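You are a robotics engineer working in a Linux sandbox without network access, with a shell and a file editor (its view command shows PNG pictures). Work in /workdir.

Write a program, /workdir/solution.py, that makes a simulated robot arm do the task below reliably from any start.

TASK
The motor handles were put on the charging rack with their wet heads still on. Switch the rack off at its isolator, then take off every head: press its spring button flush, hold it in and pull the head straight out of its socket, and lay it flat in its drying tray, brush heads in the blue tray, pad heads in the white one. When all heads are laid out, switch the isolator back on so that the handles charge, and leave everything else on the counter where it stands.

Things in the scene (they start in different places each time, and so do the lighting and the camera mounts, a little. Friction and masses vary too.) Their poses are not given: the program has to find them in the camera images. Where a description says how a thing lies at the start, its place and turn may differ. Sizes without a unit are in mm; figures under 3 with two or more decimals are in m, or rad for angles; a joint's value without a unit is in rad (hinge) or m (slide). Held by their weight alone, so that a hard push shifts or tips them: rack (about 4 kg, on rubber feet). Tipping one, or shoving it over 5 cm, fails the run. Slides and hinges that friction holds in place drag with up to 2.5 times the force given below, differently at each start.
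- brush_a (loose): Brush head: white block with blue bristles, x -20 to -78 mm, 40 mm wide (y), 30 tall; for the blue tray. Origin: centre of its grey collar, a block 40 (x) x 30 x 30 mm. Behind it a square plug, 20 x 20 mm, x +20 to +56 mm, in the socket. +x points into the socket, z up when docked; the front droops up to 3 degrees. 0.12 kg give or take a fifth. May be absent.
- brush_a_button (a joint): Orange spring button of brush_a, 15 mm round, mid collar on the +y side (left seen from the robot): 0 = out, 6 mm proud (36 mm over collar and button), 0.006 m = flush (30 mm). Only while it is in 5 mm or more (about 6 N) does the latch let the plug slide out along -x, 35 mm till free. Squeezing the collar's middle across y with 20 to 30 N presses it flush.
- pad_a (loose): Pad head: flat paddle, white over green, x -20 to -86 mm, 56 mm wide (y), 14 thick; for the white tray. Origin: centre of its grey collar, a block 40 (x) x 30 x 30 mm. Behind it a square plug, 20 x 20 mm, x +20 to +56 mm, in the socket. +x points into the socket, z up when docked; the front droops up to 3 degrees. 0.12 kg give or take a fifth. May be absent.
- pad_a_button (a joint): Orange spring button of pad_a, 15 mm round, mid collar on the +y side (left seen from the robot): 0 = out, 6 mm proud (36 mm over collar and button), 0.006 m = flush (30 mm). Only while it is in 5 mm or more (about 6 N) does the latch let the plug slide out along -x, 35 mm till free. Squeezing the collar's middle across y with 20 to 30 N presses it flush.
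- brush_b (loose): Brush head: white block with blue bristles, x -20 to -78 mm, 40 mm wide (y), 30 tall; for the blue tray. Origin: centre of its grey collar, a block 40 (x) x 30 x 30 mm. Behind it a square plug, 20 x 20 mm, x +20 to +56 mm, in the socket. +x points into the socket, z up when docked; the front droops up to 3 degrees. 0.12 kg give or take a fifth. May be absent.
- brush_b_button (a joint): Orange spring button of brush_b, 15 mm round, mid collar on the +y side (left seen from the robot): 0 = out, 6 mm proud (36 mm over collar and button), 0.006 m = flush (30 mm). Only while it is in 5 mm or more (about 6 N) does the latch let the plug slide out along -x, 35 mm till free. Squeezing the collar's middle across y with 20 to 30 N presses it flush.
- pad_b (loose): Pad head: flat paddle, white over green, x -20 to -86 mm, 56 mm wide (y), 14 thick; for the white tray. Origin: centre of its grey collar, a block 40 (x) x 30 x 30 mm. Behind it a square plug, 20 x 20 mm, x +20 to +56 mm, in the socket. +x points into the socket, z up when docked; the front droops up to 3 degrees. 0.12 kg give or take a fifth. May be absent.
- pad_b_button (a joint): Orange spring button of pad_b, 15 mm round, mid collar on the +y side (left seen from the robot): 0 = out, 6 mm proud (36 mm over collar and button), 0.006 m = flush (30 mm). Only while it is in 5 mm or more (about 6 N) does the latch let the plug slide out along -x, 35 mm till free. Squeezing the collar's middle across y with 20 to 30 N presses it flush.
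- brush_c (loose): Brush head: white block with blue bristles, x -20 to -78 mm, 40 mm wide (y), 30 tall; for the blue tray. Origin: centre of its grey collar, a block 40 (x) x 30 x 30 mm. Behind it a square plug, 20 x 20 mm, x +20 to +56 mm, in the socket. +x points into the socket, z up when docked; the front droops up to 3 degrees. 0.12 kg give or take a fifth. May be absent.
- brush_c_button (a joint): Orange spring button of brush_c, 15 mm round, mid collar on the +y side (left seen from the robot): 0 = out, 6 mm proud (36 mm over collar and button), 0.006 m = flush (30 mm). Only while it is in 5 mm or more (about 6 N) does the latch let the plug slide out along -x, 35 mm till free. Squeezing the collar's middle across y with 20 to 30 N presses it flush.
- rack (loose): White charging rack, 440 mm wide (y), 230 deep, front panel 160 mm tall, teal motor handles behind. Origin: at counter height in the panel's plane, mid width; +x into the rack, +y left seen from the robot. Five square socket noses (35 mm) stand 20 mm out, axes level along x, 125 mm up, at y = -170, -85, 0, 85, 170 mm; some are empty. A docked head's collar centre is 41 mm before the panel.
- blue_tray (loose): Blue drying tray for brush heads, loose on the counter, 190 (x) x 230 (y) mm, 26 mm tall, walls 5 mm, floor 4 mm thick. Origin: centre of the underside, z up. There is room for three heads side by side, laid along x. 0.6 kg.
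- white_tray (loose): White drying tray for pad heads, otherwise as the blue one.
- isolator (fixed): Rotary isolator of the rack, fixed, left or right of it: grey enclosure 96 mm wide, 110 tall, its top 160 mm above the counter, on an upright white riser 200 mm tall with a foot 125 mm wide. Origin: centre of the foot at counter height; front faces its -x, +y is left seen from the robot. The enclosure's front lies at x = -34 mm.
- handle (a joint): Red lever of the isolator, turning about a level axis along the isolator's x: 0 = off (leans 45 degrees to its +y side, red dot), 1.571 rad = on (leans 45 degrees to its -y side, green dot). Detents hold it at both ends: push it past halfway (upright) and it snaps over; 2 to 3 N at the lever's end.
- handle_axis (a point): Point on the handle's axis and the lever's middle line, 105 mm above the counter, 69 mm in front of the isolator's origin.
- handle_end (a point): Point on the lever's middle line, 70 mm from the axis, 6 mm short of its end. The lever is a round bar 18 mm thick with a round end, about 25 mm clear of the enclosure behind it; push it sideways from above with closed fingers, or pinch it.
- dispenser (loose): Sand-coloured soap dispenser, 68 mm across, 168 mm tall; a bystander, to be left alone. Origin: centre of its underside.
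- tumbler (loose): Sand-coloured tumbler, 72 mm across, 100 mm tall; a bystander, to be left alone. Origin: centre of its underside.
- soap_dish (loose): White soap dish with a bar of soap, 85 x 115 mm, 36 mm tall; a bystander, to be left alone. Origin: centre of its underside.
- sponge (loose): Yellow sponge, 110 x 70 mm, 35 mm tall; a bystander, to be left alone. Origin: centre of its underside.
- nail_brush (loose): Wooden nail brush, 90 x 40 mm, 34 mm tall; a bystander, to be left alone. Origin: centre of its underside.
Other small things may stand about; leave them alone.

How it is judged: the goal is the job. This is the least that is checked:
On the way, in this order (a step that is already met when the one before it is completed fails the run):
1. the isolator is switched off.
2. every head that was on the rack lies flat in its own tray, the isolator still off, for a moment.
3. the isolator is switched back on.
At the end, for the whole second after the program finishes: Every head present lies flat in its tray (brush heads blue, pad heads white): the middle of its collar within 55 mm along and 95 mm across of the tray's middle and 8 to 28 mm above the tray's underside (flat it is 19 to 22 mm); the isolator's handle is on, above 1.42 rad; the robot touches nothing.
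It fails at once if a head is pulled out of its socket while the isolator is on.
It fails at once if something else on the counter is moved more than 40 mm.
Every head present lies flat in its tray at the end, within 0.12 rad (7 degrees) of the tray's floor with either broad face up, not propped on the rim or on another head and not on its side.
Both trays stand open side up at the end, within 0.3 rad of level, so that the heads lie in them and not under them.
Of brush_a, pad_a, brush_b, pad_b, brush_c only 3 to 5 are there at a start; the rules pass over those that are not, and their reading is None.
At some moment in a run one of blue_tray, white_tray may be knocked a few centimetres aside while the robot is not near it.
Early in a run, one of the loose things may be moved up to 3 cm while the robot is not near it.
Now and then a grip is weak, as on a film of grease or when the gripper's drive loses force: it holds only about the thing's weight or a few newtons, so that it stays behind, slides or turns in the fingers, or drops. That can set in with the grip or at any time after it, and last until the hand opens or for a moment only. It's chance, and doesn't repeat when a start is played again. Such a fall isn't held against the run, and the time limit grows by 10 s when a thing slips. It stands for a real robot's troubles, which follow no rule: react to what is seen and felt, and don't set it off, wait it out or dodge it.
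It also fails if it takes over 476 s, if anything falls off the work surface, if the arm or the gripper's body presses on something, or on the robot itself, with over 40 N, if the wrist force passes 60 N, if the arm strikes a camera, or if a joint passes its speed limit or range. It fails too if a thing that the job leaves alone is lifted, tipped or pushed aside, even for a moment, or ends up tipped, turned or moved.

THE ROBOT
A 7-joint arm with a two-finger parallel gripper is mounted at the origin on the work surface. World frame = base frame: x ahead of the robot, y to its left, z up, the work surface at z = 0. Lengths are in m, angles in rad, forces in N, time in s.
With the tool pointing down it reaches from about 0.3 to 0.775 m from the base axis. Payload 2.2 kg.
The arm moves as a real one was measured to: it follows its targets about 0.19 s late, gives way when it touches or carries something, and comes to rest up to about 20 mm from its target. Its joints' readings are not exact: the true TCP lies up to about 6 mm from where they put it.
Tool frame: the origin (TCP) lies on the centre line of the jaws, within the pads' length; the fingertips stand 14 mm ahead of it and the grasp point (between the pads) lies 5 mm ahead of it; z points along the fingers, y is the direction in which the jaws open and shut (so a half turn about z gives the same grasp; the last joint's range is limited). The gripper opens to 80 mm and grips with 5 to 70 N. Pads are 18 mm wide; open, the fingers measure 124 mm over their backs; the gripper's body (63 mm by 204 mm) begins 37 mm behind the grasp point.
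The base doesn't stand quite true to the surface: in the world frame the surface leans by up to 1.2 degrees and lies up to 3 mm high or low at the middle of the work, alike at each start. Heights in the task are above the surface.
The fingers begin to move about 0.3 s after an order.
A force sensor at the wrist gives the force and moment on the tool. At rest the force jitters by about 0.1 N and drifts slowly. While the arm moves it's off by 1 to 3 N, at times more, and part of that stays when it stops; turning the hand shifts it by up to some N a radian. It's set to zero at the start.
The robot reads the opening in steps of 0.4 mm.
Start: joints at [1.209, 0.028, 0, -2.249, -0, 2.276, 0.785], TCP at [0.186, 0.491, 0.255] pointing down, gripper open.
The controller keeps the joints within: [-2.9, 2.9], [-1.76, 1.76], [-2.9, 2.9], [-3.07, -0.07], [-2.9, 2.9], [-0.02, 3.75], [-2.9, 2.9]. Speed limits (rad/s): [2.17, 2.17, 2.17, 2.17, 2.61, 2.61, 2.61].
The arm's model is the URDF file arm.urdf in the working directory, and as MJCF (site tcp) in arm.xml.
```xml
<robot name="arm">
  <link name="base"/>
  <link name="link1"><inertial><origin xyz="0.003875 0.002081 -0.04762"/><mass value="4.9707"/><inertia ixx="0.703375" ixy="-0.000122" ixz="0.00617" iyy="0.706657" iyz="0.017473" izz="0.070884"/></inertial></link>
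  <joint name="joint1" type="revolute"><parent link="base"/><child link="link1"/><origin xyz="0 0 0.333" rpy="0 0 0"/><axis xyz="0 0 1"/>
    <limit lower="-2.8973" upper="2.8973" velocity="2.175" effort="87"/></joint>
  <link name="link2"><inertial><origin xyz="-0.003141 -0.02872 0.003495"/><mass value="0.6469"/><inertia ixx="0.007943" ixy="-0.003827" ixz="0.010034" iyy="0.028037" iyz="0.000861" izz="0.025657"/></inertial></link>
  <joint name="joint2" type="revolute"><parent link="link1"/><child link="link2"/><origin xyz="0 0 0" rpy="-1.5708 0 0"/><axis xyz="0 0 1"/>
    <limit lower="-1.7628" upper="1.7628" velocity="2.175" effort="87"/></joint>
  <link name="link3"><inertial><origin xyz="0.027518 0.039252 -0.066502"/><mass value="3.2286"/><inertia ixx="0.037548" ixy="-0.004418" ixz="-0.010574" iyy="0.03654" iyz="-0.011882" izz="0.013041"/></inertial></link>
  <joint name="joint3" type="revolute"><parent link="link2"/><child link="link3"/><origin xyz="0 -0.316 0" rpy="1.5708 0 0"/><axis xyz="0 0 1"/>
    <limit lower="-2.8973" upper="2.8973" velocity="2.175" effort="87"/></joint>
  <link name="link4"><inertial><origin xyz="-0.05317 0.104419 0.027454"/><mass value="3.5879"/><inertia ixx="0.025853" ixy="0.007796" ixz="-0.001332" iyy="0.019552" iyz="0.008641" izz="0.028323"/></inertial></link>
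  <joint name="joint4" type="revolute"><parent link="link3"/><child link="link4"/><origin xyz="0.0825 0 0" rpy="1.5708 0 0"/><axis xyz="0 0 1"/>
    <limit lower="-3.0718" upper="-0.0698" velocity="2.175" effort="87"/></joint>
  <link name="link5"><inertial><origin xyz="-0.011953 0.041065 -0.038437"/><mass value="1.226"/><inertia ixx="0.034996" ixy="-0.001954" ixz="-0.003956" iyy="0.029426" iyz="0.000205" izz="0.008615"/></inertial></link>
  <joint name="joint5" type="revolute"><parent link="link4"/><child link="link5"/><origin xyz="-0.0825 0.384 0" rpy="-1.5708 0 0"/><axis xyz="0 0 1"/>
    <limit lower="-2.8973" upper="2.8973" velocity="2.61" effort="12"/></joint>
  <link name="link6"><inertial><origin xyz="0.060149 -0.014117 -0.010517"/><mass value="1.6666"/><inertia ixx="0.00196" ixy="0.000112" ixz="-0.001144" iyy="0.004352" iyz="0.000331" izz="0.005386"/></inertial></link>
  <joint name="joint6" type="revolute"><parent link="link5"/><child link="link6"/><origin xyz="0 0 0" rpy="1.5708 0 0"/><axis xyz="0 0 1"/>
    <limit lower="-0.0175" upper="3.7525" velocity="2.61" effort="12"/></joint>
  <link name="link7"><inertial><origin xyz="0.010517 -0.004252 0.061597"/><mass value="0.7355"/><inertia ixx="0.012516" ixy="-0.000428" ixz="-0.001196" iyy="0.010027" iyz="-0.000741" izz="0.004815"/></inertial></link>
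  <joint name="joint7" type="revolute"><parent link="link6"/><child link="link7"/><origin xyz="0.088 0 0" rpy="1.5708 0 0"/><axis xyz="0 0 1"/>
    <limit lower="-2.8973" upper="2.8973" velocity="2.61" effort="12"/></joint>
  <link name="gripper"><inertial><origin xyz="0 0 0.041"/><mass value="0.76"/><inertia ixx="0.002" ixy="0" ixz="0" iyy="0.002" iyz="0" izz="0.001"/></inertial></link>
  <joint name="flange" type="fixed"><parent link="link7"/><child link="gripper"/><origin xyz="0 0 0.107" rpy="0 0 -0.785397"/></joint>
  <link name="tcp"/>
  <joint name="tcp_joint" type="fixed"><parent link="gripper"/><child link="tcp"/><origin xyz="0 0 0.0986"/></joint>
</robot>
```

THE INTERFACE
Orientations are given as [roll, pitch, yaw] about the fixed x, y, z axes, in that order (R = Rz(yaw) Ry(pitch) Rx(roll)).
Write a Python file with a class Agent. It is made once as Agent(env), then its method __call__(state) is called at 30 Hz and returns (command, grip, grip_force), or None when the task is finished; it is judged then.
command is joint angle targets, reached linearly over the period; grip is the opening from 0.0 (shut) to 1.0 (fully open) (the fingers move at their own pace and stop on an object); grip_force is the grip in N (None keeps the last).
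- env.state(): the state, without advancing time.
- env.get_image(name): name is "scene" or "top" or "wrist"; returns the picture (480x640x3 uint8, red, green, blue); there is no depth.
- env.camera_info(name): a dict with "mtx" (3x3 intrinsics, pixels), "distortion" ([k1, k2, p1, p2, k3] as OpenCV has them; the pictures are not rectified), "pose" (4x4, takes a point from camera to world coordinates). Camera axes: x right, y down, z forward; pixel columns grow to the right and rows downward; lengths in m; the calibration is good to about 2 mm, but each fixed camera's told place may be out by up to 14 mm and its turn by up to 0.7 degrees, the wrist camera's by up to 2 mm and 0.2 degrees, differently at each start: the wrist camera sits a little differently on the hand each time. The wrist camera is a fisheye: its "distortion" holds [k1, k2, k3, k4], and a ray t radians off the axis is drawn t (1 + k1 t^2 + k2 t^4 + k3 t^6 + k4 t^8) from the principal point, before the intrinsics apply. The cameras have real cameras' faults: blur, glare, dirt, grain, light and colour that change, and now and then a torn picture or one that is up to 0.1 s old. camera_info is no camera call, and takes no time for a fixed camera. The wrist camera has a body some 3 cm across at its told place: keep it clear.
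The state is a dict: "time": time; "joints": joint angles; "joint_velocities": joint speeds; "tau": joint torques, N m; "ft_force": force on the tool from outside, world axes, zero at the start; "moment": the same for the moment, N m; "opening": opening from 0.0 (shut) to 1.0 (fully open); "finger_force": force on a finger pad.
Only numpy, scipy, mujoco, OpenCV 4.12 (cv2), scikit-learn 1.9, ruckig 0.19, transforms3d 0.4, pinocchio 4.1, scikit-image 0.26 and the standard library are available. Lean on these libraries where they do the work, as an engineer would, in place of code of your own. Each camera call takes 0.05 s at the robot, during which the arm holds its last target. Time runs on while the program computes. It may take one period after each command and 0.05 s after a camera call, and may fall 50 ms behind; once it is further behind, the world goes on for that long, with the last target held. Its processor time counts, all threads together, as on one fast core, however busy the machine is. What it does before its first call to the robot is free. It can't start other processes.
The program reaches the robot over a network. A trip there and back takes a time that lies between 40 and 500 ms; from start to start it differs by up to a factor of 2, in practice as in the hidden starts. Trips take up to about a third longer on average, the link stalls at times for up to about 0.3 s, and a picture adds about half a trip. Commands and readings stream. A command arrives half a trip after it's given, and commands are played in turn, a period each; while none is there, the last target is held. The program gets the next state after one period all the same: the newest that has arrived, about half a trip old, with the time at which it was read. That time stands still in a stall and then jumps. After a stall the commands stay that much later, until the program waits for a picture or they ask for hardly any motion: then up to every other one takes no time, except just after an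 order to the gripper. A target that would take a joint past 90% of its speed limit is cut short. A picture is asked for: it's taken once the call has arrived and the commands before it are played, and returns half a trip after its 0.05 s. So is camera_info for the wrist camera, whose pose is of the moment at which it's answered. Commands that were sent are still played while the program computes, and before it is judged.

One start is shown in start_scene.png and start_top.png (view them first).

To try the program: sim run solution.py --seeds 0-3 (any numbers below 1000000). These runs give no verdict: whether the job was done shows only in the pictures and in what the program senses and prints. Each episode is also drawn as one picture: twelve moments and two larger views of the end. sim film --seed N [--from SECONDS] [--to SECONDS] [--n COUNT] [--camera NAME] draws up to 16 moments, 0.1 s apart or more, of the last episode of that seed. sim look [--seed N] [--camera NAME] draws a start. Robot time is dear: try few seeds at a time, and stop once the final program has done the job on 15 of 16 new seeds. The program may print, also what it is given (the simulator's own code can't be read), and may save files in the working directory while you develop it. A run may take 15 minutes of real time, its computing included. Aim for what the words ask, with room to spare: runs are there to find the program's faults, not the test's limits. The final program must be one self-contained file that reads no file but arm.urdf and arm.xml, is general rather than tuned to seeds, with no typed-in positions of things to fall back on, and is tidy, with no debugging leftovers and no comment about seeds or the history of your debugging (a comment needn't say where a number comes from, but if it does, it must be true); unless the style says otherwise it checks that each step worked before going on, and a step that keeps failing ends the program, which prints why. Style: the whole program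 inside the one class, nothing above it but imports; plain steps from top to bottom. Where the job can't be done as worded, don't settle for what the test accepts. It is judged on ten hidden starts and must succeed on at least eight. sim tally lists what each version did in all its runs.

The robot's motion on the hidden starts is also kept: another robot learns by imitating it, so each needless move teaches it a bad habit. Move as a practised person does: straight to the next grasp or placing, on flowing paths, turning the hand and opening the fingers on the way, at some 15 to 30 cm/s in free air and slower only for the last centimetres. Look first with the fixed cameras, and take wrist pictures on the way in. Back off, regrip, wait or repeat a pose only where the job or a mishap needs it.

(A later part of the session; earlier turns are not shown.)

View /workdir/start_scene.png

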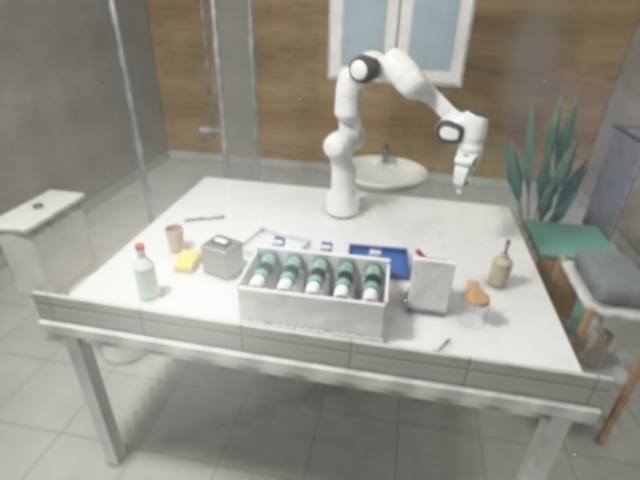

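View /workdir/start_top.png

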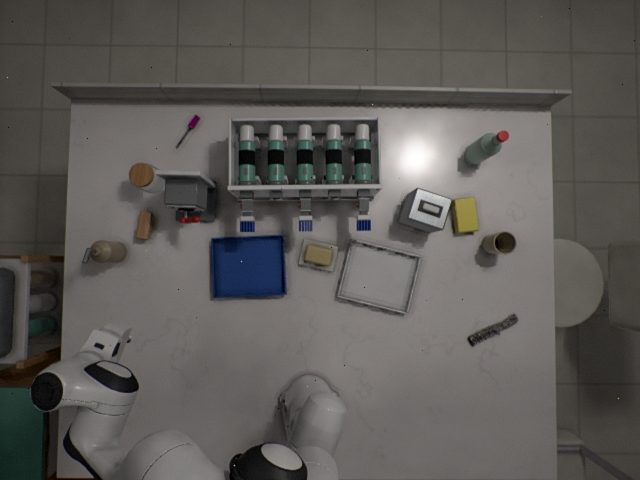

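```bash
cd /workdir; cp solution.py v1.py; cat > solution.py <<'E'
import os
from collections import deque
from types import SimpleNamespace

import cv2
import mujoco
import numpy as np
from scipy.spatial.transform import Rotation


class Agent:
    """Switches the rack off, moves every head to its tray and switches the rack on again.

    Things are 4x4 poses in the world. The hand is [x, y, z, roll, tilt, yaw] of its grasp point: with all angles zero
    the fingers point down and the camera is ahead of them, and a positive tilt leans the hand back.
    The steps are generators that yield one command a period.
    """

    RATE = 30
    FAST, NEAR, SLOW = 0.27, 0.16, 0.06                 # m/s
    TURN, JOINT_SPEED = 1.1, 1.25                       # rad/s
    SOCKETS = (-0.170, -0.085, 0.0, 0.085, 0.170)
    SPOTS = {"brush": (0.065, 0.004, -0.057), "pad": (0.050, -0.045)}   # across a tray, inner side first
    LEANS = (0.1, 0.2, 0.3)     # a head is held with the least tilt that keeps the camera clear over its tray
    ROOM = 0.02                 # clearance sought around the hand
    CARRY_HEIGHT = 0.175
    OVER_SPOT = (-0.030, 0.0, CARRY_HEIGHT - 0.019)
    GRIP_FORCE, FORCE_LIMIT = 30.0, 11.0
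    TRIES = 4

    # The arm's impedance and friction, matched to its recorded motion.
    JOINT_STIFFNESS, HAND_STIFFNESS = (40, 30, 50, 25, 35, 25, 10), (400, 400, 400, 15, 15, 15)
    JOINT_DAMPING, HAND_DAMPING = (4, 6, 5, 5, 3, 2, 1), (37, 37, 37, 2, 2, 2)
    FRICTION = np.array([0.9, 1.1, 0.7, 0.85, 0.75, 0.68, 0.5])
    UNBALANCED_WEIGHT = 3.4

    def __init__(self, env):
        self.env = env
        cv2.setNumThreads(1)
        self.arm = mujoco.MjModel.from_xml_path("arm.xml")
        self.arm_data = mujoco.MjData(self.arm)
        self.build_models()
        self.docked = {}        # socket -> kind of head
        self.disturbed = set()  # sockets whose head slipped during a pull
        self.loose = []         # heads that fell, or may not lie right
        self.laid = []          # heads in their trays, with their poses in the tray
        self.forces = deque(maxlen=5)
        self.steps = self.job()

    def __call__(self, state):
        self.state = state
        self.forces.append(state["ft_force"])
        return next(self.steps, None)

    # ---------------------------------------------------------------- the job

    def job(self):
        try:
            self.start()
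            self.survey()
            yield from self.switch(on=False)
            for _ in range(self.TRIES * len(self.SOCKETS)):
                within_reach = [head for head in self.loose if not (head.hemmed_in and self.docked)]
                if within_reach:
                    held = yield from self.take_loose(within_reach[0])
                else:
                    held = yield from self.take_from_rack(self.next_socket())
                if held:
                    yield from self.lay_in_tray(held)
                if not self.docked and not self.loose:
                    break
            else:
                raise RuntimeError("the heads keep slipping or do not come to lie flat")
            yield from self.switch(on=True)
            print("Done. Heads laid out:", ", ".join(head.kind for head in self.laid))
        except RuntimeError as reason:
            print("Stopped:", reason)
        yield from self.come_to_rest()

    def survey(self):
        """Find the rack, its heads, the isolator and the trays with the top camera."""
        for _ in range(self.TRIES):
            shot = self.photograph("top")
            self.rack, self.isolator = self.find_rack(shot), self.find_isolator(shot)
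            if self.rack is None or self.isolator is None:
                continue
            self.trays = self.find_trays(shot)
            readings = {socket: self.read_socket(shot, socket) for socket in range(len(self.SOCKETS))}
            self.docked = {socket: kind for socket, (kind, score) in readings.items() if score > 0.2}
            self.read_from = dict.fromkeys(readings, 0.2)
            if len(self.trays) == 2 and self.docked:
                return
        raise RuntimeError("the top camera does not show the rack with heads, the isolator and both trays")

    def switch(self, on):
        """Push the lever over with closed fingers, along the arc of its end, and see that it went."""
        side = -1 if on else 1

        def at(y, z, back=0.0):
            return self.hand_at(self.isolator, [-0.069 - back, side * y, z])

        self.opening = 0.0
        for attempt in range(self.TRIES):
            if attempt or not on:
                yield from self.move(at(-0.075, 0.245, back=0.03), self.FAST)
                yield from self.measure_isolator(on=not on)
            else:
                yield from self.move(at(-0.090, 0.225, back=0.02), self.FAST)
            yield from self.move(at(-0.090, 0.185), self.NEAR)
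            yield from self.move(at(-0.088, 0.142), 0.12)
            self.touching = True
            yield from self.move(at(-0.060, 0.149), self.SLOW)
            for y, z in ((-0.045, 0.160), (-0.020, 0.166), (0.012, 0.162)):
                yield from self.move(at(y, z), 0.1)
            shot = yield from self.look()
            self.touching = False
            yield from self.move(at(0.005, 0.220, back=0.02), self.NEAR)
            if self.lever_shows(shot, on) > self.lever_shows(shot, not on) + 0.3:
                return
        raise RuntimeError(f"the isolator does not switch {'on' if on else 'off'}")

    def take_from_rack(self, socket):
        """Squeeze the collar, pull the head out and lift it. Return what is held, or None."""
        kind = self.docked[socket]
        lean = self.plan_laying(kind, self.LEANS, without=socket).lean
        self.opening = 0.062
        yield from self.move(self.hand_at(self.rack @ self.seat(socket), [0.08 * lean - 0.052, 0, 0.072], lean), self.FAST)
        shot = yield from self.measure_rack()
        collar = self.rack @ self.seat(socket)
        if socket in self.disturbed:
            collar = self.find_in_socket(shot, socket)
            if collar is None:
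                self.note_fall(self.docked.pop(socket), self.apply(self.rack @ self.seat(socket), [-0.06, 0, 0]))
        if socket not in self.docked:
            return None
        kind = self.docked[socket]
        self.read_from[socket] = -np.inf
        lean = self.plan_laying(kind, self.LEANS, without=socket).lean
        trouble = self.guard()
        yield from self.move(self.hand_at(collar, [-0.007, 0, 0.028], lean), self.NEAR)
        yield from self.move(self.hand_at(collar, [0, 0, 0.002], lean), self.SLOW)
        seat = self.rack @ self.seat(socket)
        if ((yield from self.squeeze(flush=True))
                and (yield from self.move(self.hand_at(seat, [-0.060, 0, 0.004], lean), 0.07, trouble))):
            self.touching, self.load = False, 1.2
            clear = self.hand_at(seat, [-0.085, 0, self.CARRY_HEIGHT - 0.120], lean)
            if (yield from self.move(clear, self.NEAR, trouble)):
                del self.docked[socket]
                return SimpleNamespace(kind=kind, lean=lean, socket=socket, facing=1, on_side=False)
        print(f"The grip on the head in socket {socket + 1} did not hold; looking at it again.")
        self.disturbed.add(socket)
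        yield from self.let_go()
        return None

    def lay_in_tray(self, held):
        """Carry the head over a free spot, see how it and the tray lie, set it down and see that it stays there."""
        def lost():
            return not self.holding()

        spot = self.plan_laying(held.kind, [held.lean], facing=held.facing).spot
        arrived = yield from self.move(self.hand_at(self.trays[held.kind] @ spot, self.OVER_SPOT), self.FAST, lost)
        if arrived:
            shot = yield from self.measure_tray(held.kind)
        if lost() or not arrived:
            return self.note_drop(held)
        spot = self.plan_laying(held.kind, [held.lean], facing=held.facing).spot
        place = self.trays[held.kind] @ spot
        if held.on_side:
            return (yield from self.tip_over(held, place))

        # A head that has turned in the fingers meets the floor with its lower end and is swung flat about it.
        slide, droop = self.measure_in_hand(shot, held)
        down = np.array([-slide[0], 0, max(-slide[2] - 0.003, -0.003)])
        swing = 0.08 * np.array([-np.sign(droop) * (1 - np.cos(droop)), 0, abs(np.sin(droop))])
        trouble = self.guard()
        down_safely = yield from self.move(self.hand_at(place, down + swing + [-0.003, 0, 0.026], held.lean), 0.22, trouble)
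        self.touching = True
        for point in (down + swing + [0, 0, 0.005], down):
            down_safely = down_safely and (yield from self.move(self.hand_at(place, point, held.lean), self.SLOW, trouble))
        yield from self.pause(0.2)
        down_safely = down_safely and self.holding()
        if not down_safely:
            yield from self.relax()
        self.opening, self.load = 0.050, 0.0
        yield from self.pause(0.65)
        shot = yield from self.look()
        self.touching = False
        pose = spot @ self.frame([0, 0, 0], yaw=0 if held.facing > 0 else np.pi)
        if down_safely and held.socket is not None and self.lies_at(shot, held.kind, self.trays[held.kind] @ pose):
            self.laid.append(SimpleNamespace(kind=held.kind, pose=pose))
        else:
            self.loose.append(SimpleNamespace(kind=held.kind, near=place[:3, 3], hemmed_in=False))
        yield from self.move(self.goal + [-0.003, 0, 0.03, 0, 0, 0], self.NEAR)
        yield from self.move(self.hand_at(place, self.OVER_SPOT), self.FAST)

    def squeeze(self, flush):
        """Close on a collar. True once it is held, with the button flush if that is asked for."""
        yield from self.pause(0.2)
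        self.opening, self.touching = 0.0, True
        gaps = deque([1.0], maxlen=3)
        for _ in range(2 * self.RATE):
            yield self.command()
            gaps.append(self.gap())
            if 0.028 < min(gaps) and max(gaps) < 0.0311:
                return True
        return self.holding() and not flush

    def gap(self):
        return self.state["opening"] * 0.08

    def holding(self):
        return 0.026 < self.gap() < 0.042

    def guard(self):
        """A test for trouble from now on: the head is gone, or the hand pushes on something."""
        rest = np.median(self.forces, axis=0)
        return lambda: not self.holding() or np.linalg.norm(np.median(self.forces, axis=0) - rest) > self.FORCE_LIMIT

    # ---------------------------------------------------------------- after a slip

    def let_go(self):
        yield from self.relax()
        self.opening, self.load = 0.062, 0.0
        yield from self.pause(0.9)
        self.touching = False
        yield from self.move(self.goal + [-0.005, 0, 0.04, 0, 0, 0], self.NEAR)

    def note_drop(self, held):
        """The fingers are empty. Close to the rack, the head may have stayed in its socket."""
        here = self.actual_hand()[:3]
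        self.load = 0.0
        if held.socket is not None and np.linalg.norm(here - (self.rack @ self.seat(held.socket))[:3, 3]) < 0.075:
            self.docked[held.socket] = held.kind
            self.disturbed.add(held.socket)
        else:
            self.note_fall(held.kind, here)

    def note_fall(self, kind, near):
        print(f"A {kind} head fell.")
        self.loose.append(SimpleNamespace(kind=kind, near=near, hemmed_in=False))

    def take_loose(self, head):
        """Look where a loose head lies; leave it if it lies well, else pick it up. Return what is held, or None."""
        self.opening = 0.054
        pose = yield from self.find_loose(head)
        head.near = pose[:3, 3]
        in_tray = np.linalg.inv(self.trays[head.kind]) @ pose
        if self.lies_well(head, in_tray):
            self.loose.remove(head)
            self.laid.append(SimpleNamespace(kind=head.kind, pose=in_tray))
            return None
        grasp = self.plan_grasp(pose)
        if grasp.room < 0.008 and self.docked:
            head.hemmed_in = True
            return None
        if grasp.room < 0:
            raise RuntimeError(f"a fallen {head.kind} head lies where the hand cannot get at it")
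        high, low, hand = grasp.path
        yield from self.move(high, self.FAST)
        yield from self.move(low, self.NEAR)
        self.touching = True
        yield from self.move(hand, self.SLOW)
        if not (yield from self.squeeze(flush=False)):
            yield from self.let_go()
            yield from self.move(high, self.NEAR)
            return None
        self.touching, self.load = False, 1.2
        yield from self.move(low, 0.1)
        yield from self.move(high, self.NEAR)
        self.loose.remove(head)
        return SimpleNamespace(kind=head.kind, lean=grasp.lean, socket=None, facing=grasp.facing,
                               on_side=abs(pose[2, 1]) > abs(pose[2, 2]))

    def tip_over(self, held, place):
        """A head picked up on its side is rolled past its tipping point and let down onto a broad face."""
        hand = self.hand_at(place, [0, 0, 0.062])
        hand[3] = -0.75 * np.sign(place[:2, 1] @ place[:2, 3])
        yield from self.move(hand, self.NEAR)
        yield from self.pause(0.2)
        self.opening, self.load = 0.07, 0.0
        yield from self.pause(1.0)
        yield from self.move(self.hand_at(place, self.OVER_SPOT), self.NEAR)
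        self.loose.append(SimpleNamespace(kind=held.kind, near=place[:3, 3], hemmed_in=False))

    # ---------------------------------------------------------------- where things fit

    def seat(self, socket):
        """A docked head in the rack's frame; it sags a little below the socket's axis."""
        return self.frame([-0.041, self.SOCKETS[socket], 0.122])

    def lever(self, on):
        return self.frame([-0.069, 0, 0.105], roll=np.pi / 4 if on else -np.pi / 4)

    def isolator_parts(self, on):
        return [(self.isolator_model, np.eye(4)), (self.lever_model, self.lever(on))]

    def obstacles(self, without=None):
        """The rack, the isolator and the docked heads as solids: (spans of boxes, pose)."""
        solids = [(self.rack_model.spans, self.rack)]
        solids += [(model.spans, self.isolator @ offset) for model, offset in self.isolator_parts(False)]
        return solids + [(self.head_model[kind].spans, self.rack @ self.seat(socket))
                         for socket, kind in self.docked.items() if socket != without]

    def clearance(self, points, solids):
        """Least distance from the points to the solids' boxes, negative inside one."""
        least = np.inf
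        for spans, pose in solids:
            local = self.apply(np.linalg.inv(pose), points).T[:, None]
            least = min(least, np.maximum(spans.T[0, ..., None] - local, local - spans.T[1, ..., None]).max(0).min())
        return least

    def room_along(self, start, end, solids):
        hands = np.linspace(start, end, 7)
        return self.clearance(np.vstack([self.apply(self.tool_pose(hand), self.hand_points) for hand in hands]), solids)

    def first_with_room(self, options):
        """The first option with room enough, else the one with most."""
        tight = []
        for option in options:
            if option.room >= self.ROOM:
                return option
            tight.append(option)
        return max(tight, key=lambda option: option.room)

    def next_socket(self):
        """A head that slipped goes first, then those hanging over a tray, then the nearest, given room to lay it."""
        def rank(socket):
            tip = self.apply(self.rack @ self.seat(socket), [-0.07, 0, 0])
            to_tray = min(np.linalg.norm((tip - tray[:3, 3])[:2]) for tray in self.trays.values())
            return min(to_tray, 0.15), np.linalg.norm(tip - self.goal[:3])

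        for socket in self.disturbed & self.docked.keys():
            return socket
        return self.first_with_room(
            SimpleNamespace(socket=socket, room=self.plan_laying(self.docked[socket], self.LEANS, without=socket).room)
            for socket in sorted(self.docked, key=rank)).socket

    def free_spots(self, kind, heads, facing=1):
        """Spots in a tray's frame that are clear of the given heads in it."""
        tray, model = self.trays[kind], self.head_model[kind]
        inner = np.sign((self.rack - tray)[:3, 3] @ tray[:3, 1])
        solids = [(model.spans, head.pose) for head in heads if head.kind == kind]
        spots = [self.frame([0.008 * facing, inner * y, 0.019]) for y in self.SPOTS[kind]]
        return [spot for spot in spots if self.clearance(self.apply(spot, model.points * [facing, facing, 1]), solids) > 0.012]

    def plan_laying(self, kind, leans, without=None, facing=1):
        """A free spot and a tilt of the hand that leave room for the way down."""
        tray, solids, spots = self.trays[kind], self.obstacles(without), self.free_spots(kind, self.laid, facing)
        if not spots:
            raise RuntimeError(f"no room is left in the {kind} heads' tray")
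        return self.first_with_room(
            SimpleNamespace(spot=spot, lean=lean, room=self.room_along(
                self.hand_at(tray @ spot, self.OVER_SPOT), self.hand_at(tray @ spot, [0, 0, 0], lean), solids))
            for lean in leans for spot in spots)

    def plan_grasp(self, pose):
        """A way down to a lying head's collar, from either end, within the last joint's range."""
        solids, bearing, options = self.obstacles(), np.arctan2(pose[1, 3], pose[0, 3]), []
        across = pose[:3, 1] if abs(pose[2, 1]) < abs(pose[2, 2]) else pose[:3, 2]
        for lean in (0.05, 0.2, 0.35):
            for facing, turns in ((1, 0), (-1, 1), (-1, -1), (1, 2)):
                yaw = np.arctan2(pose[1, 0], pose[0, 0]) + turns * np.pi
                if -1.9 < yaw - bearing < 3.4:
                    level = self.frame(pose[:3, 3], yaw)
                    hand = self.hand_at(level, [0, 0, 0.002], lean + facing * np.arcsin(np.clip(pose[2, 0], -0.15, 0.15)))
                    hand[3] = np.clip(np.arctan(across[2] / (across @ level[:3, 1])), -0.3, 0.3)
                    high = self.hand_at(level, [-0.1 * lean, 0, self.CARRY_HEIGHT - pose[2, 3]])
                    options.append(SimpleNamespace(lean=lean, facing=facing, room=self.room_along(high, hand, solids),
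                                                   path=(high, hand + [0, 0, 0.03, 0, 0, 0], hand)))
        return self.first_with_room(sorted(options, key=lambda option: abs(option.path[2][5]) + 8 * option.lean))

    def lies_well(self, head, in_tray):
        """Flat on its own tray's floor, clear of walls and other heads, and leaving room for those to come."""
        model = self.head_model[head.kind]
        points = self.apply(in_tray, model.points)
        others = [(model.spans, other.pose) for other in self.laid if other.kind == head.kind]
        to_come = [*self.docked.values(), *(other.kind for other in self.loose if other is not head)].count(head.kind)
        with_it = [*self.laid, SimpleNamespace(kind=head.kind, pose=in_tray)]
        return (abs(in_tray[2, 2]) > np.cos(0.15) and in_tray[2, 3] < 0.030
                and np.all(np.abs(in_tray[:2, 3]) < [0.045, 0.085]) and np.all(np.abs(points[:, :2]) < [0.090, 0.110])
                and self.clearance(points, others) > 0.002 and len(self.free_spots(head.kind, with_it)) >= to_come)

    # ---------------------------------------------------------------- looking

    def find_rack(self, shot):
        teal = self.blobs(shot, "teal", 0.135)
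        if not teal:
            return None
        guess = self.frame(np.median(np.vstack(teal), axis=0) * [1, 1, 0] - [0.06, 0, 0])
        parts = self.whole(self.rack_model)
        pose, score = self.search(shot, parts, guess, 0.14, (0.06, 0.12), self.turns(0.25), 0.004)
        if score < 0.35:
            return None
        return self.refine(shot, parts, pose, [0.01, 0.01, 0.001, 0.001, 0.001, 0.05], (2, 2, 2))[0]

    def find_isolator(self, shot):
        guesses = [self.frame(blob.mean(0) * [1, 1, 0] + [0.069, 0.02, 0])
                   for blob in self.blobs(shot, "red", 0.135) if np.ptp(blob[:, 1]) > 0.025]
        found = [self.search(shot, self.isolator_parts(True), guess, 0.15, 0.03, self.turns(0.2), 0.003) for guess in guesses]
        pose, score = max(found, key=lambda option: option[1], default=(None, 0))
        return pose if score > 0.35 else None

    def find_trays(self, shot):
        trays = {}

        def free(places):
            apart = [np.linalg.norm(places - tray[:2, 3], axis=-1) > 0.18 for tray in trays.values()]
            on_rack = (places - self.rack[:2, 3]) @ self.rack[:2, :2]
            return np.all(apart + [(on_rack[..., 0] < -0.09) | (np.abs(on_rack[..., 1]) > 0.3)], axis=0)

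        middle = self.frame(self.apply(self.rack, [-0.2, 0, 0]))
        for kind, model in self.tray_model.items():
            pose, score = self.search(shot, self.whole(model), middle, 0.02, (0.22, 0.56), self.turns(0.75), 0.004, allowed=free)
            if score > 0.25:
                trays[kind] = pose
        return trays

    def read_socket(self, shot, socket):
        """The kind of head that a socket would hold, and how clearly its outline shows."""
        seat = self.rack @ self.seat(socket)
        front = self.apply(seat, [(x, y, 0.005) for x in (-0.052, -0.060, -0.068) for y in np.linspace(-0.012, 0.012, 5)])
        front = front[self.visible(shot, front, [])]
        if len(front) < 4:
            return None, 0.0
        kind = "brush" if self.tint_at(shot, front, "blue") > 0.2 else "pad"
        return kind, self.search(shot, self.whole(self.outline_model[kind]), seat, 0.012, 0.004, [0], 0.002,
                                 [(self.rack_model.spans, self.rack)])[1]

    def measure_isolator(self, on):
        """Fit the isolator in a wrist picture, and take the top camera's error out of the other poses."""
        parts = self.isolator_parts(on)
        for _ in range(self.TRIES):
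            shot = yield from self.look()
            pose, score = self.search(shot, parts, self.isolator, 0.15, 0.045, self.turns(0.1), 0.002)
            pose, found = self.refine(shot, parts, pose, [0.01, 0.01, 0.01, 0.004, 0.004, 0.05], (7, 5, 3, 2, 2))
            if score > 0.25 and found > 0.35:
                shift = self.frame(pose[:3, 3] - self.isolator[:3, 3])
                self.isolator, self.rack = pose, shift @ self.rack
                self.trays = {kind: shift @ tray for kind, tray in self.trays.items()}
                return
        raise RuntimeError("the wrist camera does not find the isolator")

    def lever_shows(self, shot, on):
        """How red the picture is where the lever's outer part would be."""
        return self.tint_at(shot, self.apply(self.isolator @ self.lever(on), np.linspace([0, 0, 0.05], [0, 0, 0.068], 6)), "red")

    def measure_rack(self):
        """Fit the rack in a wrist picture, and read the sockets that it shows from nearer than before."""
        parts = self.whole(self.rack_model)
        for _ in range(self.TRIES):
            shot = yield from self.look()
            pose, score = self.search(shot, parts, self.rack, 0.14, 0.045, self.turns(0.05), 0.003)
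            pose, found = self.refine(shot, parts, pose, [0.01, 0.01, 0.01, 0.015, 0.005, 0.03], (8, 6, 4, 3, 2, 2))
            if score > 0.3 and found > 0.5:
                break
        else:
            raise RuntimeError("the wrist camera does not find the rack")
        self.rack = pose
        for socket, y in enumerate(self.SOCKETS):
            distance = abs((shot.pose - pose)[:3, 3] @ pose[:3, 1] - y)
            kind, score = self.read_socket(shot, socket) if distance < self.read_from[socket] + 0.02 else (None, 0.0)
            if kind:
                self.read_from[socket] = distance
                if score > 0.2:
                    self.docked[socket] = kind
                elif score < 0.1 or distance < 0.05:
                    self.docked.pop(socket, None)
        return shot

    def find_in_socket(self, shot, socket):
        """The collar of a head that may be partly pulled out, as a level pose, or None."""
        parts, seat = self.whole(self.head_model[self.docked[socket]]), self.rack @ self.seat(socket)
        rack = [(self.rack_model.spans, self.rack)]
        pose, score = self.search(shot, parts, seat @ self.frame([-0.016, 0, 0]), 0.012, (0.02, 0.004), [0], 0.002, rack)
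        if score < 0.3:
            return None
        pose = self.refine(shot, parts, pose, [0.004, 0.002, 0.003, 0.01, 0.1, 0.03], (5, 3, 2, 2), rack)[0]
        return seat @ self.frame((np.linalg.inv(seat) @ pose)[:3, 3] * [1, 0, 1])

    def measure_tray(self, kind):
        """Fit a tray in a wrist picture: it may have been knocked aside."""
        for attempt in range(self.TRIES):
            shot = yield from self.look()
            if self.fit_tray(shot, kind, 0.07 + 0.03 * attempt):
                return shot
        raise RuntimeError(f"the wrist camera does not find the {kind} heads' tray")

    def fit_tray(self, shot, kind, reach):
        parts = self.whole(self.tray_model[kind])
        pose, score = self.search(shot, parts, self.trays[kind], 0.02, reach, self.turns(3 * reach, 0.07), 0.0035)
        if score > 0.25:
            self.trays[kind] = self.refine(shot, parts, pose, [0.005, 0.005, 1e-4, 1e-4, 1e-4, 0.04], (4, 3, 2))[0]
        return score > 0.25

    def measure_in_hand(self, shot, held):
        """How far the head has slid in the fingers, and the angle by which its near end has sunk."""
        level = shot.tool @ self.frame([0, 0, 0.005], roll=np.pi) @ self.frame([0, 0, 0], pitch=held.lean)
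        parts = [(self.head_model[held.kind], self.frame([0, 0, 0], yaw=0 if held.facing > 0 else np.pi))]

        def fit(x, z, droop):
            guess = level @ self.frame([x, 0, z], pitch=-droop)
            return self.refine(shot, parts, guess, [0.004, 0.001, 0.003, 0.01, 0.08, 0.01], (8, 5, 3, 2))

        pose, found = fit(0, -0.002, 0)
        if found < 0.6:
            fits = [fit(x, -0.004, droop) for x in (-0.01, 0, 0.01, 0.02) for droop in np.arange(-0.4, 0.9, 0.2)]
            pose, found = max([(pose, found + 0.1)] + fits, key=lambda option: option[1])
        pose = np.linalg.inv(level) @ pose
        return pose[:3, 3], np.arcsin(pose[2, 0])

    def lies_at(self, shot, kind, pose):
        fitted, found = self.refine(shot, self.whole(self.head_model[kind]), pose,
                                    [0.005, 0.005, 0.005, 0.02, 0.03, 0.05], (14, 9, 5, 3, 2))
        return found > 0.35 and np.linalg.norm((fitted - pose)[:3, 3]) < 0.012

    def find_loose(self, head):
        """Look down on where a loose head should be, from another side each time, and return its pose."""
        parts = self.whole(self.head_model[head.kind])
        centre = np.r_[head.near[:2], self.trays[head.kind][2, 3] + 0.02]
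        for attempt, (x, y) in enumerate(((0, 0), (-0.03, 0.08), (-0.03, -0.08), (-0.1, 0))):
            view = np.r_[centre[:2] + [x - 0.09, y], 0.19]
            view[:2] *= max(1, 0.34 / np.linalg.norm(view[:2]))
            yield from self.move(np.r_[view, 0, 0, 0], self.FAST)
            shot = yield from self.look()
            for kind, tray in self.trays.items():
                if np.linalg.norm((tray[:3, 3] - centre)[:2]) < 0.16:
                    self.fit_tray(shot, kind, 0.07)
            known = [(self.trays[other.kind] @ other.pose)[:2, 3] for other in self.laid]
            solids = self.obstacles()

            def unknown(places):
                return np.all([np.linalg.norm(places - place, axis=-1) > 0.025 for place in known], axis=0)

            fits = []
            for roll, quarter in np.ndindex(2, 4):
                guess = self.frame(centre, quarter * np.pi / 2, roll=roll * np.pi / 2)
                rough = self.search(shot, parts, guess, 0.012, 0.12 + 0.03 * attempt, self.turns(0.7, 0.14), 0.003, allowed=unknown)
                fits.append(rough)
            poses = []
            for rough, _ in sorted(fits, key=lambda option: -option[1])[:3]:
                for roll, rise in np.ndindex(4, 2):
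                    guess = rough @ self.frame([0, 0, 0], roll=roll * np.pi / 2)
                    guess[2, 3] += 0.022 * rise
                    guess[:2, 3] += (shot.pose - rough)[:2, 3] * 0.022 * rise / (shot.pose - rough)[2, 3]
                    poses.append(self.search(shot, parts, guess, 0.0, 0.012, self.turns(0.12, 0.06), 0.002, solids))
            pose, score = max(poses, key=lambda option: option[1])
            if score > 0.45:
                return self.refine(shot, parts, pose, [0.004, 0.004, 0.004, 0.05, 0.08, 0.05], (4, 3, 2, 2), solids)[0]
        raise RuntimeError(f"a fallen {head.kind} head is nowhere to be seen")

    def look(self):
        yield from self.come_to_rest()
        return self.photograph("wrist")

    def photograph(self, name):
        """A white-balanced picture with its camera's pose, and the parts of the hand that block its view."""
        wrist = name == "wrist"
        image = self.env.get_image(name)
        self.state = self.env.state()
        tool = self.kinematics(self.state["joints"])[0]
        image = cv2.GaussianBlur(image.astype(np.float32), (0, 0), 0.9 if wrist else 0.5)
        middle = image[100:340:4, 120:520:4].reshape(-1, 3) + 1
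        middle = middle[middle.sum(1) >= np.median(middle.sum(1))]
        white = np.median(middle / middle.mean(1, keepdims=True), axis=0) * np.median(middle.mean(1))
        info, half = self.cameras[name], self.gap() * 500
        hand = self.spans([(-22, 22, -102, 102, -100, -34), (-31.5, 31.5, -102, 102, -100, -46),
                           (-10, 10, half, half + 20, -34, 14), (-10, 10, -half - 20, -half, -34, 14)])
        return SimpleNamespace(image=image / white, mtx=info["mtx"], distortion=info["distortion"], fisheye=wrist,
                               pose=tool @ self.mount if wrist else info["pose"], tool=tool,
                               blockers=[(hand, tool)] if wrist else [])

    # ---------------------------------------------------------------- fitting models to pictures

    def build_models(self):
        """Boxes are (x0, x1, y0, y1, z0, z1 in mm, colour); details are measured from pictures."""
        collar = [(-20, 20, -15, 15, -15, 15, "grey"), (-7, 7, 15, 21, -7, 7, "red"), (20, 56, -10, 10, -10, 10, None)]
        fronts = {"brush": [(-30, -20, -11, 11, -11, 11, None), (-44, -30, -20, 20, -15, 15, None),
                            (-78, -44, -19, 19, -14, 14, "blue")],
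                  "pad": [(-30, -20, -12, 12, -5, 5, None), (-86, -30, -28, 28, -7, 7, "not blue")]}
        self.head_model = {kind: self.model(collar + front) for kind, front in fronts.items()}
        self.outline_model = {kind: self.model([(*box[:6], None) for box in [(-20, 12, -15, 15, -15, 15)] + front])
                              for kind, front in fronts.items()}
        rack = [(0, 12, -220, 220, 0, 160, None)]
        for y in np.array(self.SOCKETS) * 1000:
            rack += [(-20, 0, y - 17.5, y + 17.5, 107.5, 142.5, None), (22, 72, y - 22, y + 22, 134, 135, "teal"),
                     (118, 142, y - 21, y + 21, 134, 135, "teal")]
        self.rack_model = self.model(rack)
        walls = [(-95, -90, -115, 115, 0, 26, None), (90, 95, -115, 115, 0, 26, None),
                 (-90, 90, -115, -110, 0, 26, None), (-90, 90, 110, 115, 0, 26, None)]
        self.tray_model = {kind: self.model(walls + [(-90, 90, -110, 110, 0, 4, colour)])
                           for kind, colour in (("brush", "blue"), ("pad", "not blue"))}
        self.isolator_model = self.model([(-30, 50, -47.5, 47.5, 50, 160, None), (50, 62, -64, 64, 10, 200, None),
                                          (-60, 62, -62.5, 62.5, 0, 10, None)])
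        self.lever_model = self.model([(-9, 9, -7, 7, -12, 70, "red")])
        body = [(x, y, z) for x in (-31.5, 31.5) for y in np.linspace(-102, 102, 9) for z in (-32, -65, -100)]
        camera = [(78.6 + x, -18 + y, -77 + z) for x in (-16, 16) for y in (-16, 16) for z in (-16, 16)]
        wrist = [(50 * np.cos(a), 50 * np.sin(a), -140) for a in np.arange(8) * np.pi / 4]
        plug = [(56, y, 5) for y in (-10, 10)]
        self.hand_points = np.array(body + camera + wrist + plug) / 1000

    @staticmethod
    def spans(boxes):
        return np.array([box[:6] for box in boxes], float).reshape(-1, 3, 2) / 1000

    @staticmethod
    def whole(model):
        return [(model, np.eye(4))]

    @staticmethod
    def turns(most, step=0.05):
        return np.linspace(-most, most, 2 * round(most / step) + 1)

    def model(self, boxes):
        """Sample the edges and the coloured faces of boxes. The round teal handles count by their colour alone."""
        spans, axes, edges, patches = self.spans(boxes), np.eye(3), [], {}

        def ticks(span, step):
            count = int(np.ptp(span) / step) + 1
            return span[0] + (np.arange(count) + 0.5) / count * np.ptp(span)

        for span, (*_, colour) in zip(spans, boxes):
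            step = np.ptp(span, axis=1).max() / 6
            for a, b, c in ((0, 1, 2), (1, 2, 0), (2, 0, 1)):
                if colour:
                    patches.setdefault(colour, []).extend(w * axes[a] + u * axes[b] + v * axes[c] for w in span[a]
                                                          for u in ticks(span[b], step) for v in ticks(span[c], step))
                if colour != "teal":
                    edges += [(t * axes[a] + u * axes[b] + v * axes[c], axes[a])
                              for t in ticks(span[a], 0.006) for u in span[b] for v in span[c]]
        edges = np.array(edges)
        return SimpleNamespace(spans=spans, points=edges[:, 0], tangents=edges[:, 1],
                               patches={colour: np.array(points) for colour, points in patches.items()})

    @staticmethod
    def project(shot, points):
        """Pixels of world points, vectorised for the many points of a plan view."""
        x, y, z = ((points - shot.pose[:3, 3]) @ shot.pose[:3, :3]).astype(np.float32).T
        k = shot.distortion.astype(np.float32)
        if shot.fisheye:
            r = np.hypot(x, y) + 1e-9
            t = np.minimum(np.arctan2(r, z), 1.6)
            s = t * t
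            gain = t * (1 + s * (k[0] + s * (k[1] + s * (k[2] + s * k[3])))) / r
            x, y = x * gain, y * gain
        else:
            x, y = x / z, y / z
            s = x * x + y * y
            gain = 1 + s * (k[0] + s * (k[1] + s * k[4]))
            x, y = (x * gain + 2 * k[2] * x * y + k[3] * (s + 2 * x * x),
                    y * gain + 2 * k[3] * x * y + k[2] * (s + 2 * y * y))
        return np.stack([shot.mtx[0, 0] * x + shot.mtx[0, 2], shot.mtx[1, 1] * y + shot.mtx[1, 2]], -1)

    @staticmethod
    def sample(shot, pixels):
        return cv2.remap(shot.image, pixels.astype(np.float32), None, cv2.INTER_LINEAR, borderMode=cv2.BORDER_REPLICATE)

    def visible(self, shot, points, solids):
        """Which world points the camera sees past the solids and the robot's hand."""
        seen = np.ones(len(points), bool)
        for spans, pose in solids + shot.blockers:
            inverse = np.linalg.inv(pose)
            eye = self.apply(inverse, shot.pose[:3, 3])
            ray = (self.apply(inverse, points) - eye + 1e-9).T.astype(np.float32)
            a = (spans[:, :, 0] + 2e-4 - eye).astype(np.float32)[..., None] / ray
            b = (spans[:, :, 1] - 2e-4 - eye).astype(np.float32)[..., None] / ray
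            enter, leave = np.minimum(a, b).max(1), np.maximum(a, b).min(1)
            seen &= ~((enter < leave) & (enter < 1) & (leave > 0)).any(0)
        ray = points - shot.pose[:3, 3]
        return seen & (ray @ shot.pose[:3, 2] > 0.35 * np.linalg.norm(ray, axis=1))

    def edges(self, shot, parts, pose, others):
        """Visible edge points and their directions, in the frame of a thing made of (model, offset) parts."""
        points = np.vstack([self.apply(offset, model.points) for model, offset in parts])
        tangents = np.vstack([model.tangents @ offset[:3, :3].T for model, offset in parts])
        solids = [(model.spans, pose @ offset) for model, offset in parts] + list(others)
        seen = self.visible(shot, self.apply(pose, points), solids)
        return points[seen], tangents[seen]

    @staticmethod
    def tint(rgb, colour):
        """How strongly white-balanced pixels show a colour, from 0 to 1; "not blue" counts blue against."""
        total = rgb.sum(-1)
        r, g, b = np.moveaxis(rgb, -1, 0) / (total + 0.1)
        if colour == "teal":
            return np.clip((np.minimum(g - r, 3 * (g - b) + 0.06) - 0.03) / 0.06, 0, 1)
        if colour == "red":
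            return np.clip((r - np.maximum(g, b) - 0.7 * np.abs(g - b) - 0.04) / 0.1, 0, 1)
        blue = np.clip((b - np.maximum(r, g) - 0.02) / 0.08, 0, 1)
        return {"blue": blue, "not blue": -blue, "grey": np.clip((2.3 - total) / 0.6, 0, 1) * (1 - blue)}[colour]

    def tint_at(self, shot, points, colour):
        return self.tint(self.sample(shot, self.project(shot, points)[None]), colour).mean()

    def plan_view(self, shot, centre, half, cell):
        """The picture laid out on the level plane through centre, rows along x, and its cells' places."""
        xs, ys = (centre[k] + cell * np.arange(-half[k], half[k] + 1) for k in (0, 1))
        grid = np.stack(np.meshgrid(xs, ys, centre[2], indexing="ij"), -1)[:, :, 0]
        return self.sample(shot, self.project(shot, grid.reshape(-1, 3)).reshape(len(xs), len(ys), 2)), grid

    def blobs(self, shot, colour, height):
        """The places of each patch of a colour within the arm's working area."""
        view, grid = self.plan_view(shot, np.array([0.55, 0, height]), (100, 170), 0.004)
        labels = cv2.connectedComponents((self.tint(view, colour) > 0.5).astype(np.uint8))[1]
        return [grid[labels == k] for k in np.flatnonzero(np.bincount(labels.ravel()) > 8) if k]

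    def search(self, shot, parts, guess, height, reach, turns, cell, others=(), allowed=None):
        """Slide and turn a thing over the plan view at a height above its origin. Return the best pose and its score:
        the agreement of edge directions, plus a share for each colour."""
        eye, centre = shot.pose[:3, 3], guess[:3, 3] + [0, 0, height]

        def flatten(points):
            return (eye + (points - eye) * ((centre[2] - eye[2]) / (points[:, 2:] - eye[2])) - centre)[:, :2] / cell

        points, tangents = self.edges(shot, parts, guess, others)
        level = np.abs(tangents @ guess[2, :3]) < 0.7
        points, tangents = points[level], tangents[level]
        if len(points) < 10:
            return guess, 0.0
        solids = [(model.spans, guess @ offset) for model, offset in parts] + list(others)
        patches = {colour: self.apply(offset, p) for model, offset in parts for colour, p in model.patches.items()}
        patches = {colour: p[self.visible(shot, self.apply(guess, p), solids)] for colour, p in patches.items()}
        poses = [self.frame(guess[:3, 3], turn) @ self.frame(-guess[:3, 3]) @ guess for turn in turns]
        extent = np.vstack([flatten(self.apply(pose, np.vstack([points, *patches.values()]))) for pose in poses])
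        low, high = np.floor(extent.min(0)).astype(int), np.ceil(extent.max(0)).astype(int)
        half, margin = (high - low + 1) // 2, np.ceil(np.broadcast_to(reach, 2) / cell).astype(int)
        view = self.plan_view(shot, centre + np.r_[(low + half) * cell, 0], half + margin, cell)[0]

        shade = cv2.GaussianBlur(np.log(view.mean(2) + 0.15), (0, 0), 0.7)
        gx, gy = cv2.Sobel(shade, -1, 0, 1, scale=0.125), cv2.Sobel(shade, -1, 1, 0, scale=0.125)
        strength = gx * gx + gy * gy + 0.03 ** 2
        layers = [cv2.GaussianBlur(layer / strength, (0, 0), 0.7) for layer in (gy * gy - gx * gx, -2 * gx * gy)]
        layers += [self.tint(view, colour) for colour in patches]
        shifts = (np.moveaxis(np.indices(2 * margin + 1), 0, -1) - margin) * cell
        best = (guess, -np.inf)
        for pose in poses:
            along = tangents @ pose[:3, :3].T
            angle = 2 * np.arctan2(along[:, 1], along[:, 0])
            marks = [(points, np.cos(angle) / len(points)), (points, np.sin(angle) / len(points))]
            marks += [(p, (0.15 if colour in ("red", "grey") else 0.3) / max(len(p), 12)) for colour, p in patches.items()]
            score = np.where(allowed(guess[:2, 3] + shifts), 0.0, -1.0) if allowed else 0.0
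            for layer, (p, weight) in zip(layers, marks):
                template = np.zeros(2 * half + 1, np.float32)
                np.add.at(template, tuple((np.rint(flatten(self.apply(pose, p))).astype(int) - low).T), weight)
                score = score + cv2.matchTemplate(layer.astype(np.float32), template, cv2.TM_CCORR)
            if score.max() > best[1]:
                best = (self.frame(np.r_[shifts.reshape(-1, 2)[score.argmax()], 0]) @ pose, float(score.max()))
        return best

    def refine(self, shot, parts, pose, spread, widths, others=()):
        """Pull a thing's edges onto the picture's, sought within ever fewer pixels (widths); spread is how far the pose
        may be out along and about its axes. Return the pose and the share of its edges that was found."""
        points, tangents = self.edges(shot, parts, pose, others)
        if len(points) < 20:
            return pose, 0.0
        total, prior = np.zeros(6), np.diag(1 / np.square(spread))
        for width in widths:
            world = self.apply(pose, points)
            pixels = self.project(shot, world)
            jacobian = np.stack([self.project(shot, world + 1e-3 * axis) - pixels for axis in pose[:3, :3].T], -1) * 1e3
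            along = np.einsum("nij,nj->ni", jacobian, tangents)
            length = np.linalg.norm(along, axis=1) + 1e-6
            along /= length[:, None]
            normal = along[:, ::-1] * [1, -1]

            across = np.arange(-width - 1, width + 1.1, 0.5)
            line = pixels[:, None] + across[:, None] * normal[:, None]
            profile = np.log(sum(self.sample(shot, line + k * along[:, None]) for k in (-2, 0, 2)) / 3 + 0.15)
            slope = np.linalg.norm(profile[:, 4:] - profile[:, :-4], axis=2)
            peak = (slope[:, 1:-1] >= slope[:, :-2]) & (slope[:, 1:-1] >= slope[:, 2:])
            merit = slope[:, 1:-1] * peak * np.exp(-0.5 * (across[3:-3] / width) ** 2)
            pick, any_peak = merit.argmax(1), peak.any(1)
            left, top, right = (slope[np.arange(len(pick)), pick + k] for k in range(3))
            error = across[3:-3][pick] + any_peak * 0.25 * (right - left) / np.maximum(2 * top - left - right, 1e-3)
            trust = any_peak * np.clip(top / 0.12 - 0.3, 0, 1) * np.minimum(length * 0.0015, 1)

            rows = np.einsum("ni,nij->nj", normal, jacobian)
            rows = np.hstack([rows, np.cross(points, rows)])
            step = np.zeros(6)
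            for _ in range(4):
                weight = 0.3 * trust / (1 + ((error - rows @ step) / (0.35 * width)) ** 2) ** 2
                step = np.linalg.solve(rows.T * weight @ rows + prior, rows.T @ (weight * error) - prior @ total)
            total += step
            pose = pose @ self.frame(step[:3], step[5], step[4], step[3])
        return pose, float(np.mean(any_peak & (top > 0.06) & (np.abs(error - rows @ step) < 1.2)))

    # ---------------------------------------------------------------- moving

    def start(self):
        self.cameras = {name: self.env.camera_info(name) for name in ("top", "wrist")}
        self.state = self.env.state()
        self.aim = np.array(self.state["joints"])
        self.mount = np.linalg.inv(self.kinematics(self.aim)[0]) @ self.cameras["wrist"]["pose"]
        self.goal = self.actual_hand()
        window = np.hanning(17)[1:-1]
        self.smoothing = window / window.sum()
        self.aims = deque([self.aim] * len(window), len(window))
        self.path = deque([self.aim] * self.RATE, self.RATE)
        self.sliding, self.trim = np.zeros(7), np.zeros(7)
        self.opening, self.load, self.touching = 0.08, 0.0, False

    def move(self, target, speed, trouble=None):
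        """Lead the hand's goal straight to target; successive moves blend. False if trouble() cut it short."""
        share = 0
        while share < 1:
            if trouble and trouble():
                return False
            rest = target - self.goal
            share = 1 / max(round(max(np.linalg.norm(rest[:3]) / speed, np.abs(rest[3:]).max() / self.TURN) * self.RATE), 1)
            aim = self.solve(self.goal + share * rest, self.aim)
            pace = min(1, self.JOINT_SPEED / self.RATE / (np.abs(aim - self.aim).max() + 1e-9))
            share *= pace
            self.goal, self.aim = self.goal + share * rest, self.aim + pace * (aim - self.aim)
            yield self.command()
        return True

    def relax(self):
        """Stop, and take the strain off the arm by aiming at where it is."""
        self.aim = self.path[-1]
        self.aims.extend([self.aim] * len(self.aims))
        self.goal = self.hand_of(self.aim)
        yield from self.move(self.actual_hand(), self.NEAR)

    def pause(self, seconds):
        for _ in range(round(seconds * self.RATE)):
            yield self.command()

    def come_to_rest(self):
        while np.abs(np.array(self.aims) - self.aim).max() + np.abs(self.path[-5] - self.aim).max() > 1e-4:
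            yield self.command()

    def command(self):
        """One period of the smoothed path, with the offset that the soft arm needs to follow it."""
        self.aims.append(self.aim)
        joints = self.smoothing @ np.array(self.aims)
        step, last_step = joints - self.path[-1], self.path[-1] - self.path[-2]
        self.path.append(joints)
        self.sliding = np.clip(self.sliding + np.clip(step / 0.001, -0.5, 0.5), -1, 1)
        self.kinematics(joints)
        flange, inertia = np.zeros((6, 7)), np.zeros(7)
        mujoco.mj_jacBody(self.arm, self.arm_data, flange[:3], flange[3:], self.arm.body("gripper").id)
        mujoco.mj_crb(self.arm, self.arm_data)
        mujoco.mj_mulM(self.arm, self.arm_data, inertia, (step - last_step) * self.RATE ** 2)
        stiffness = flange.T * self.HAND_STIFFNESS @ flange + np.diag(self.JOINT_STIFFNESS)
        damping = flange.T * self.HAND_DAMPING @ flange + np.diag(self.JOINT_DAMPING)
        if not self.touching:
            # The readings are late by an unknown time, so they are held against the nearest point of the recent path.
            errors = np.array(self.path) - self.state["joints"]
            error = errors[np.einsum("ni,ij,nj->n", errors, stiffness, errors).argmin()]
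            self.trim = np.clip(self.trim + 0.6 / self.RATE * stiffness @ error, -1.5, 1.5)
        torque = (inertia + damping @ step * self.RATE + self.FRICTION * self.sliding + self.trim
                  + flange[2] * (self.UNBALANCED_WEIGHT + self.load))
        limits = self.arm.jnt_range + [0.03, -0.03]
        return np.clip(joints + np.linalg.solve(stiffness, torque), *limits.T), self.opening / 0.08, self.GRIP_FORCE

    def kinematics(self, joints):
        """The tool's pose and Jacobian."""
        self.arm_data.qpos[:] = joints
        mujoco.mj_kinematics(self.arm, self.arm_data)
        mujoco.mj_comPos(self.arm, self.arm_data)
        pose, jacobian = np.eye(4), np.zeros((6, 7))
        pose[:3, :3], pose[:3, 3] = self.arm_data.site_xmat[0].reshape(3, 3), self.arm_data.site_xpos[0]
        mujoco.mj_jacSite(self.arm, self.arm_data, jacobian[:3], jacobian[3:], 0)
        return pose, jacobian

    def solve(self, hand, joints):
        """Inverse kinematics from nearby joints; the spare freedom eases the elbow and the forearm's twist to zero."""
        target, ease = self.tool_pose(hand), -0.05 * joints * [0, 0, 1, 0, 1, 0, 0]
        for wish in (ease, np.zeros(7)):
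            pose, jacobian = self.kinematics(joints)
            error = np.r_[(target - pose)[:3, 3], Rotation.from_matrix(target[:3, :3] @ pose[:3, :3].T).as_rotvec()]
            joints = joints + wish + jacobian.T @ np.linalg.solve(jacobian @ jacobian.T + 1e-5 * np.eye(6), error - jacobian @ wish)
        return joints

    def hand_at(self, thing, point, tilt=0.0):
        """The hand at a point of a thing's frame, facing along the thing's x."""
        yaw = np.arctan2(thing[1, 0], thing[0, 0])
        return np.r_[self.apply(thing, point), 0.0, tilt, yaw]

    def hand_of(self, joints):
        tool = self.kinematics(joints)[0]
        roll, pitch, yaw = Rotation.from_matrix(tool[:3, :3] * [1, -1, -1]).as_euler("xyz")
        rough_yaw = joints[0] + joints[2] - joints[4] - joints[6] + np.pi / 4
        return np.r_[self.apply(tool, [0, 0, 0.005]), roll, -pitch, np.unwrap([rough_yaw, yaw])[1]]

    def actual_hand(self):
        return self.hand_of(self.state["joints"])

    def tool_pose(self, hand):
        pose = self.frame(hand[:3], hand[5], -hand[4], np.pi + hand[3])
        pose[:3, 3] -= 0.005 * pose[:3, 2]
        return pose

    @staticmethod
    def frame(position, yaw=0.0, pitch=0.0, roll=0.0):
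        pose = np.eye(4)
        pose[:3, :3] = Rotation.from_euler("xyz", [roll, pitch, yaw]).as_matrix()
        pose[:3, 3] = position
        return pose

    @staticmethod
    def apply(pose, points):
        return np.asarray(points) @ pose[:3, :3].T + pose[:3, 3]
E
python - <<'E'
s=open('solution.py').read()
s=s.replace('import os\n','')
s=s.replace('''                    high = self.hand_at(level, [-0.1 * lean, 0, self.CARRY_HEIGHT - pose[2, 3]])
''','''                    high = self.hand_at(level, [-0.1 * lean, 0, self.CARRY_HEIGHT - pose[2, 3]])
                    hand[5] = high[5] = yaw
''')
open('solution.py','w').write(s)
s=open('dev.py').read()
s=s.replace('(s.hand_of(sh.tool)-s.goal)','(s.actual_hand()-s.goal)').replace('s.joints,s.trim','s.path[-1],s.trim')
open('dev.py','w').write(s)
s=open('show.py').read()
s=s.replace("A.hand_of(A.kinematics(l[0]['joints'])[0])","A.hand_of(l[0]['joints'])").replace("A.hand_of(A.kinematics(l[3])[0])","A.hand_of(l[3])")
open('show.py','w').write(s)
E
cat > t12.py <<'E'
# kinematic rehearsal of the whole job on the recorded layouts
import pickle,numpy as np,solution,time
np.set_printoptions(precision=2,suppress=True,linewidth=200)
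lay=pickle.load(open('data/lay.pkl','rb')); Q0=np.array([1.209,.028,0,-2.249,0,2.276,.785])
class Env:
    def camera_info(s,n): return dict(pose=np.eye(4))
    def state(s): return dict(joints=Q0,opening=1,ft_force=np.zeros(3))
class K(solution.Agent):
    def survey(s):
        s.rack,s.isolator,s.trays,hs=s.L; s.docked={k:('brush','pad')[h.argmax()] for k,h in enumerate(hs) if h.max()>.32}; s.read_from={};s.pl=[]
    def look(s): yield from s.come_to_rest()
    def measure_isolator(s,on): yield from s.look()
    def measure_rack(s): yield from s.look()
    def measure_tray(s,k): yield from s.look()
    def lever_shows(s,sh,on): return float(on==(not s.docked))
    def measure_in_hand(s,sh,h): p=s.plan_laying(h.kind,[h.lean]); s.pl.append((h.socket,h.lean,round(p.room*1e3))); return np.zeros(3),0
    def lies_at(s,*a): return True
import io,contextlib
for n,L in lay.items():
    if n==38: continue
    a=K(Env());a.L=L;st=Env().state();Q=[];mx=0;rooms=[]
    with contextlib.redirect_stdout(io.StringIO()) as f:
      while True:
        t=time.process_time(); r=a(st); mx=max(mx,time.process_time()-t)
        if r is None: break
        Q.append(a.path[-1]); st=dict(joints=a.path[-1],opening=max(r[1],.375),ft_force=np.zeros(3))
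        if len(Q)%3==0: rooms.append(a.clearance(a.apply(a.kinematics(Q[-1])[0],a.hand_points[:-2]),a.obstacles()))
    Q=np.array(Q); print(n,f.getvalue()[:5],len(Q)//30,a.pl,'room',round(min(rooms)*1e3),'cpu',round(mx,3),'q3',abs(Q[:,2]).max().round(2),'q5',abs(Q[:,4]).max().round(2),'q4',Q[:,3].min().round(2),'q6',Q[:,5].max().round(2),'q7',abs(Q[:,6]).max().round(2))
E
OMP_NUM_THREADS=1 python t12.py
```

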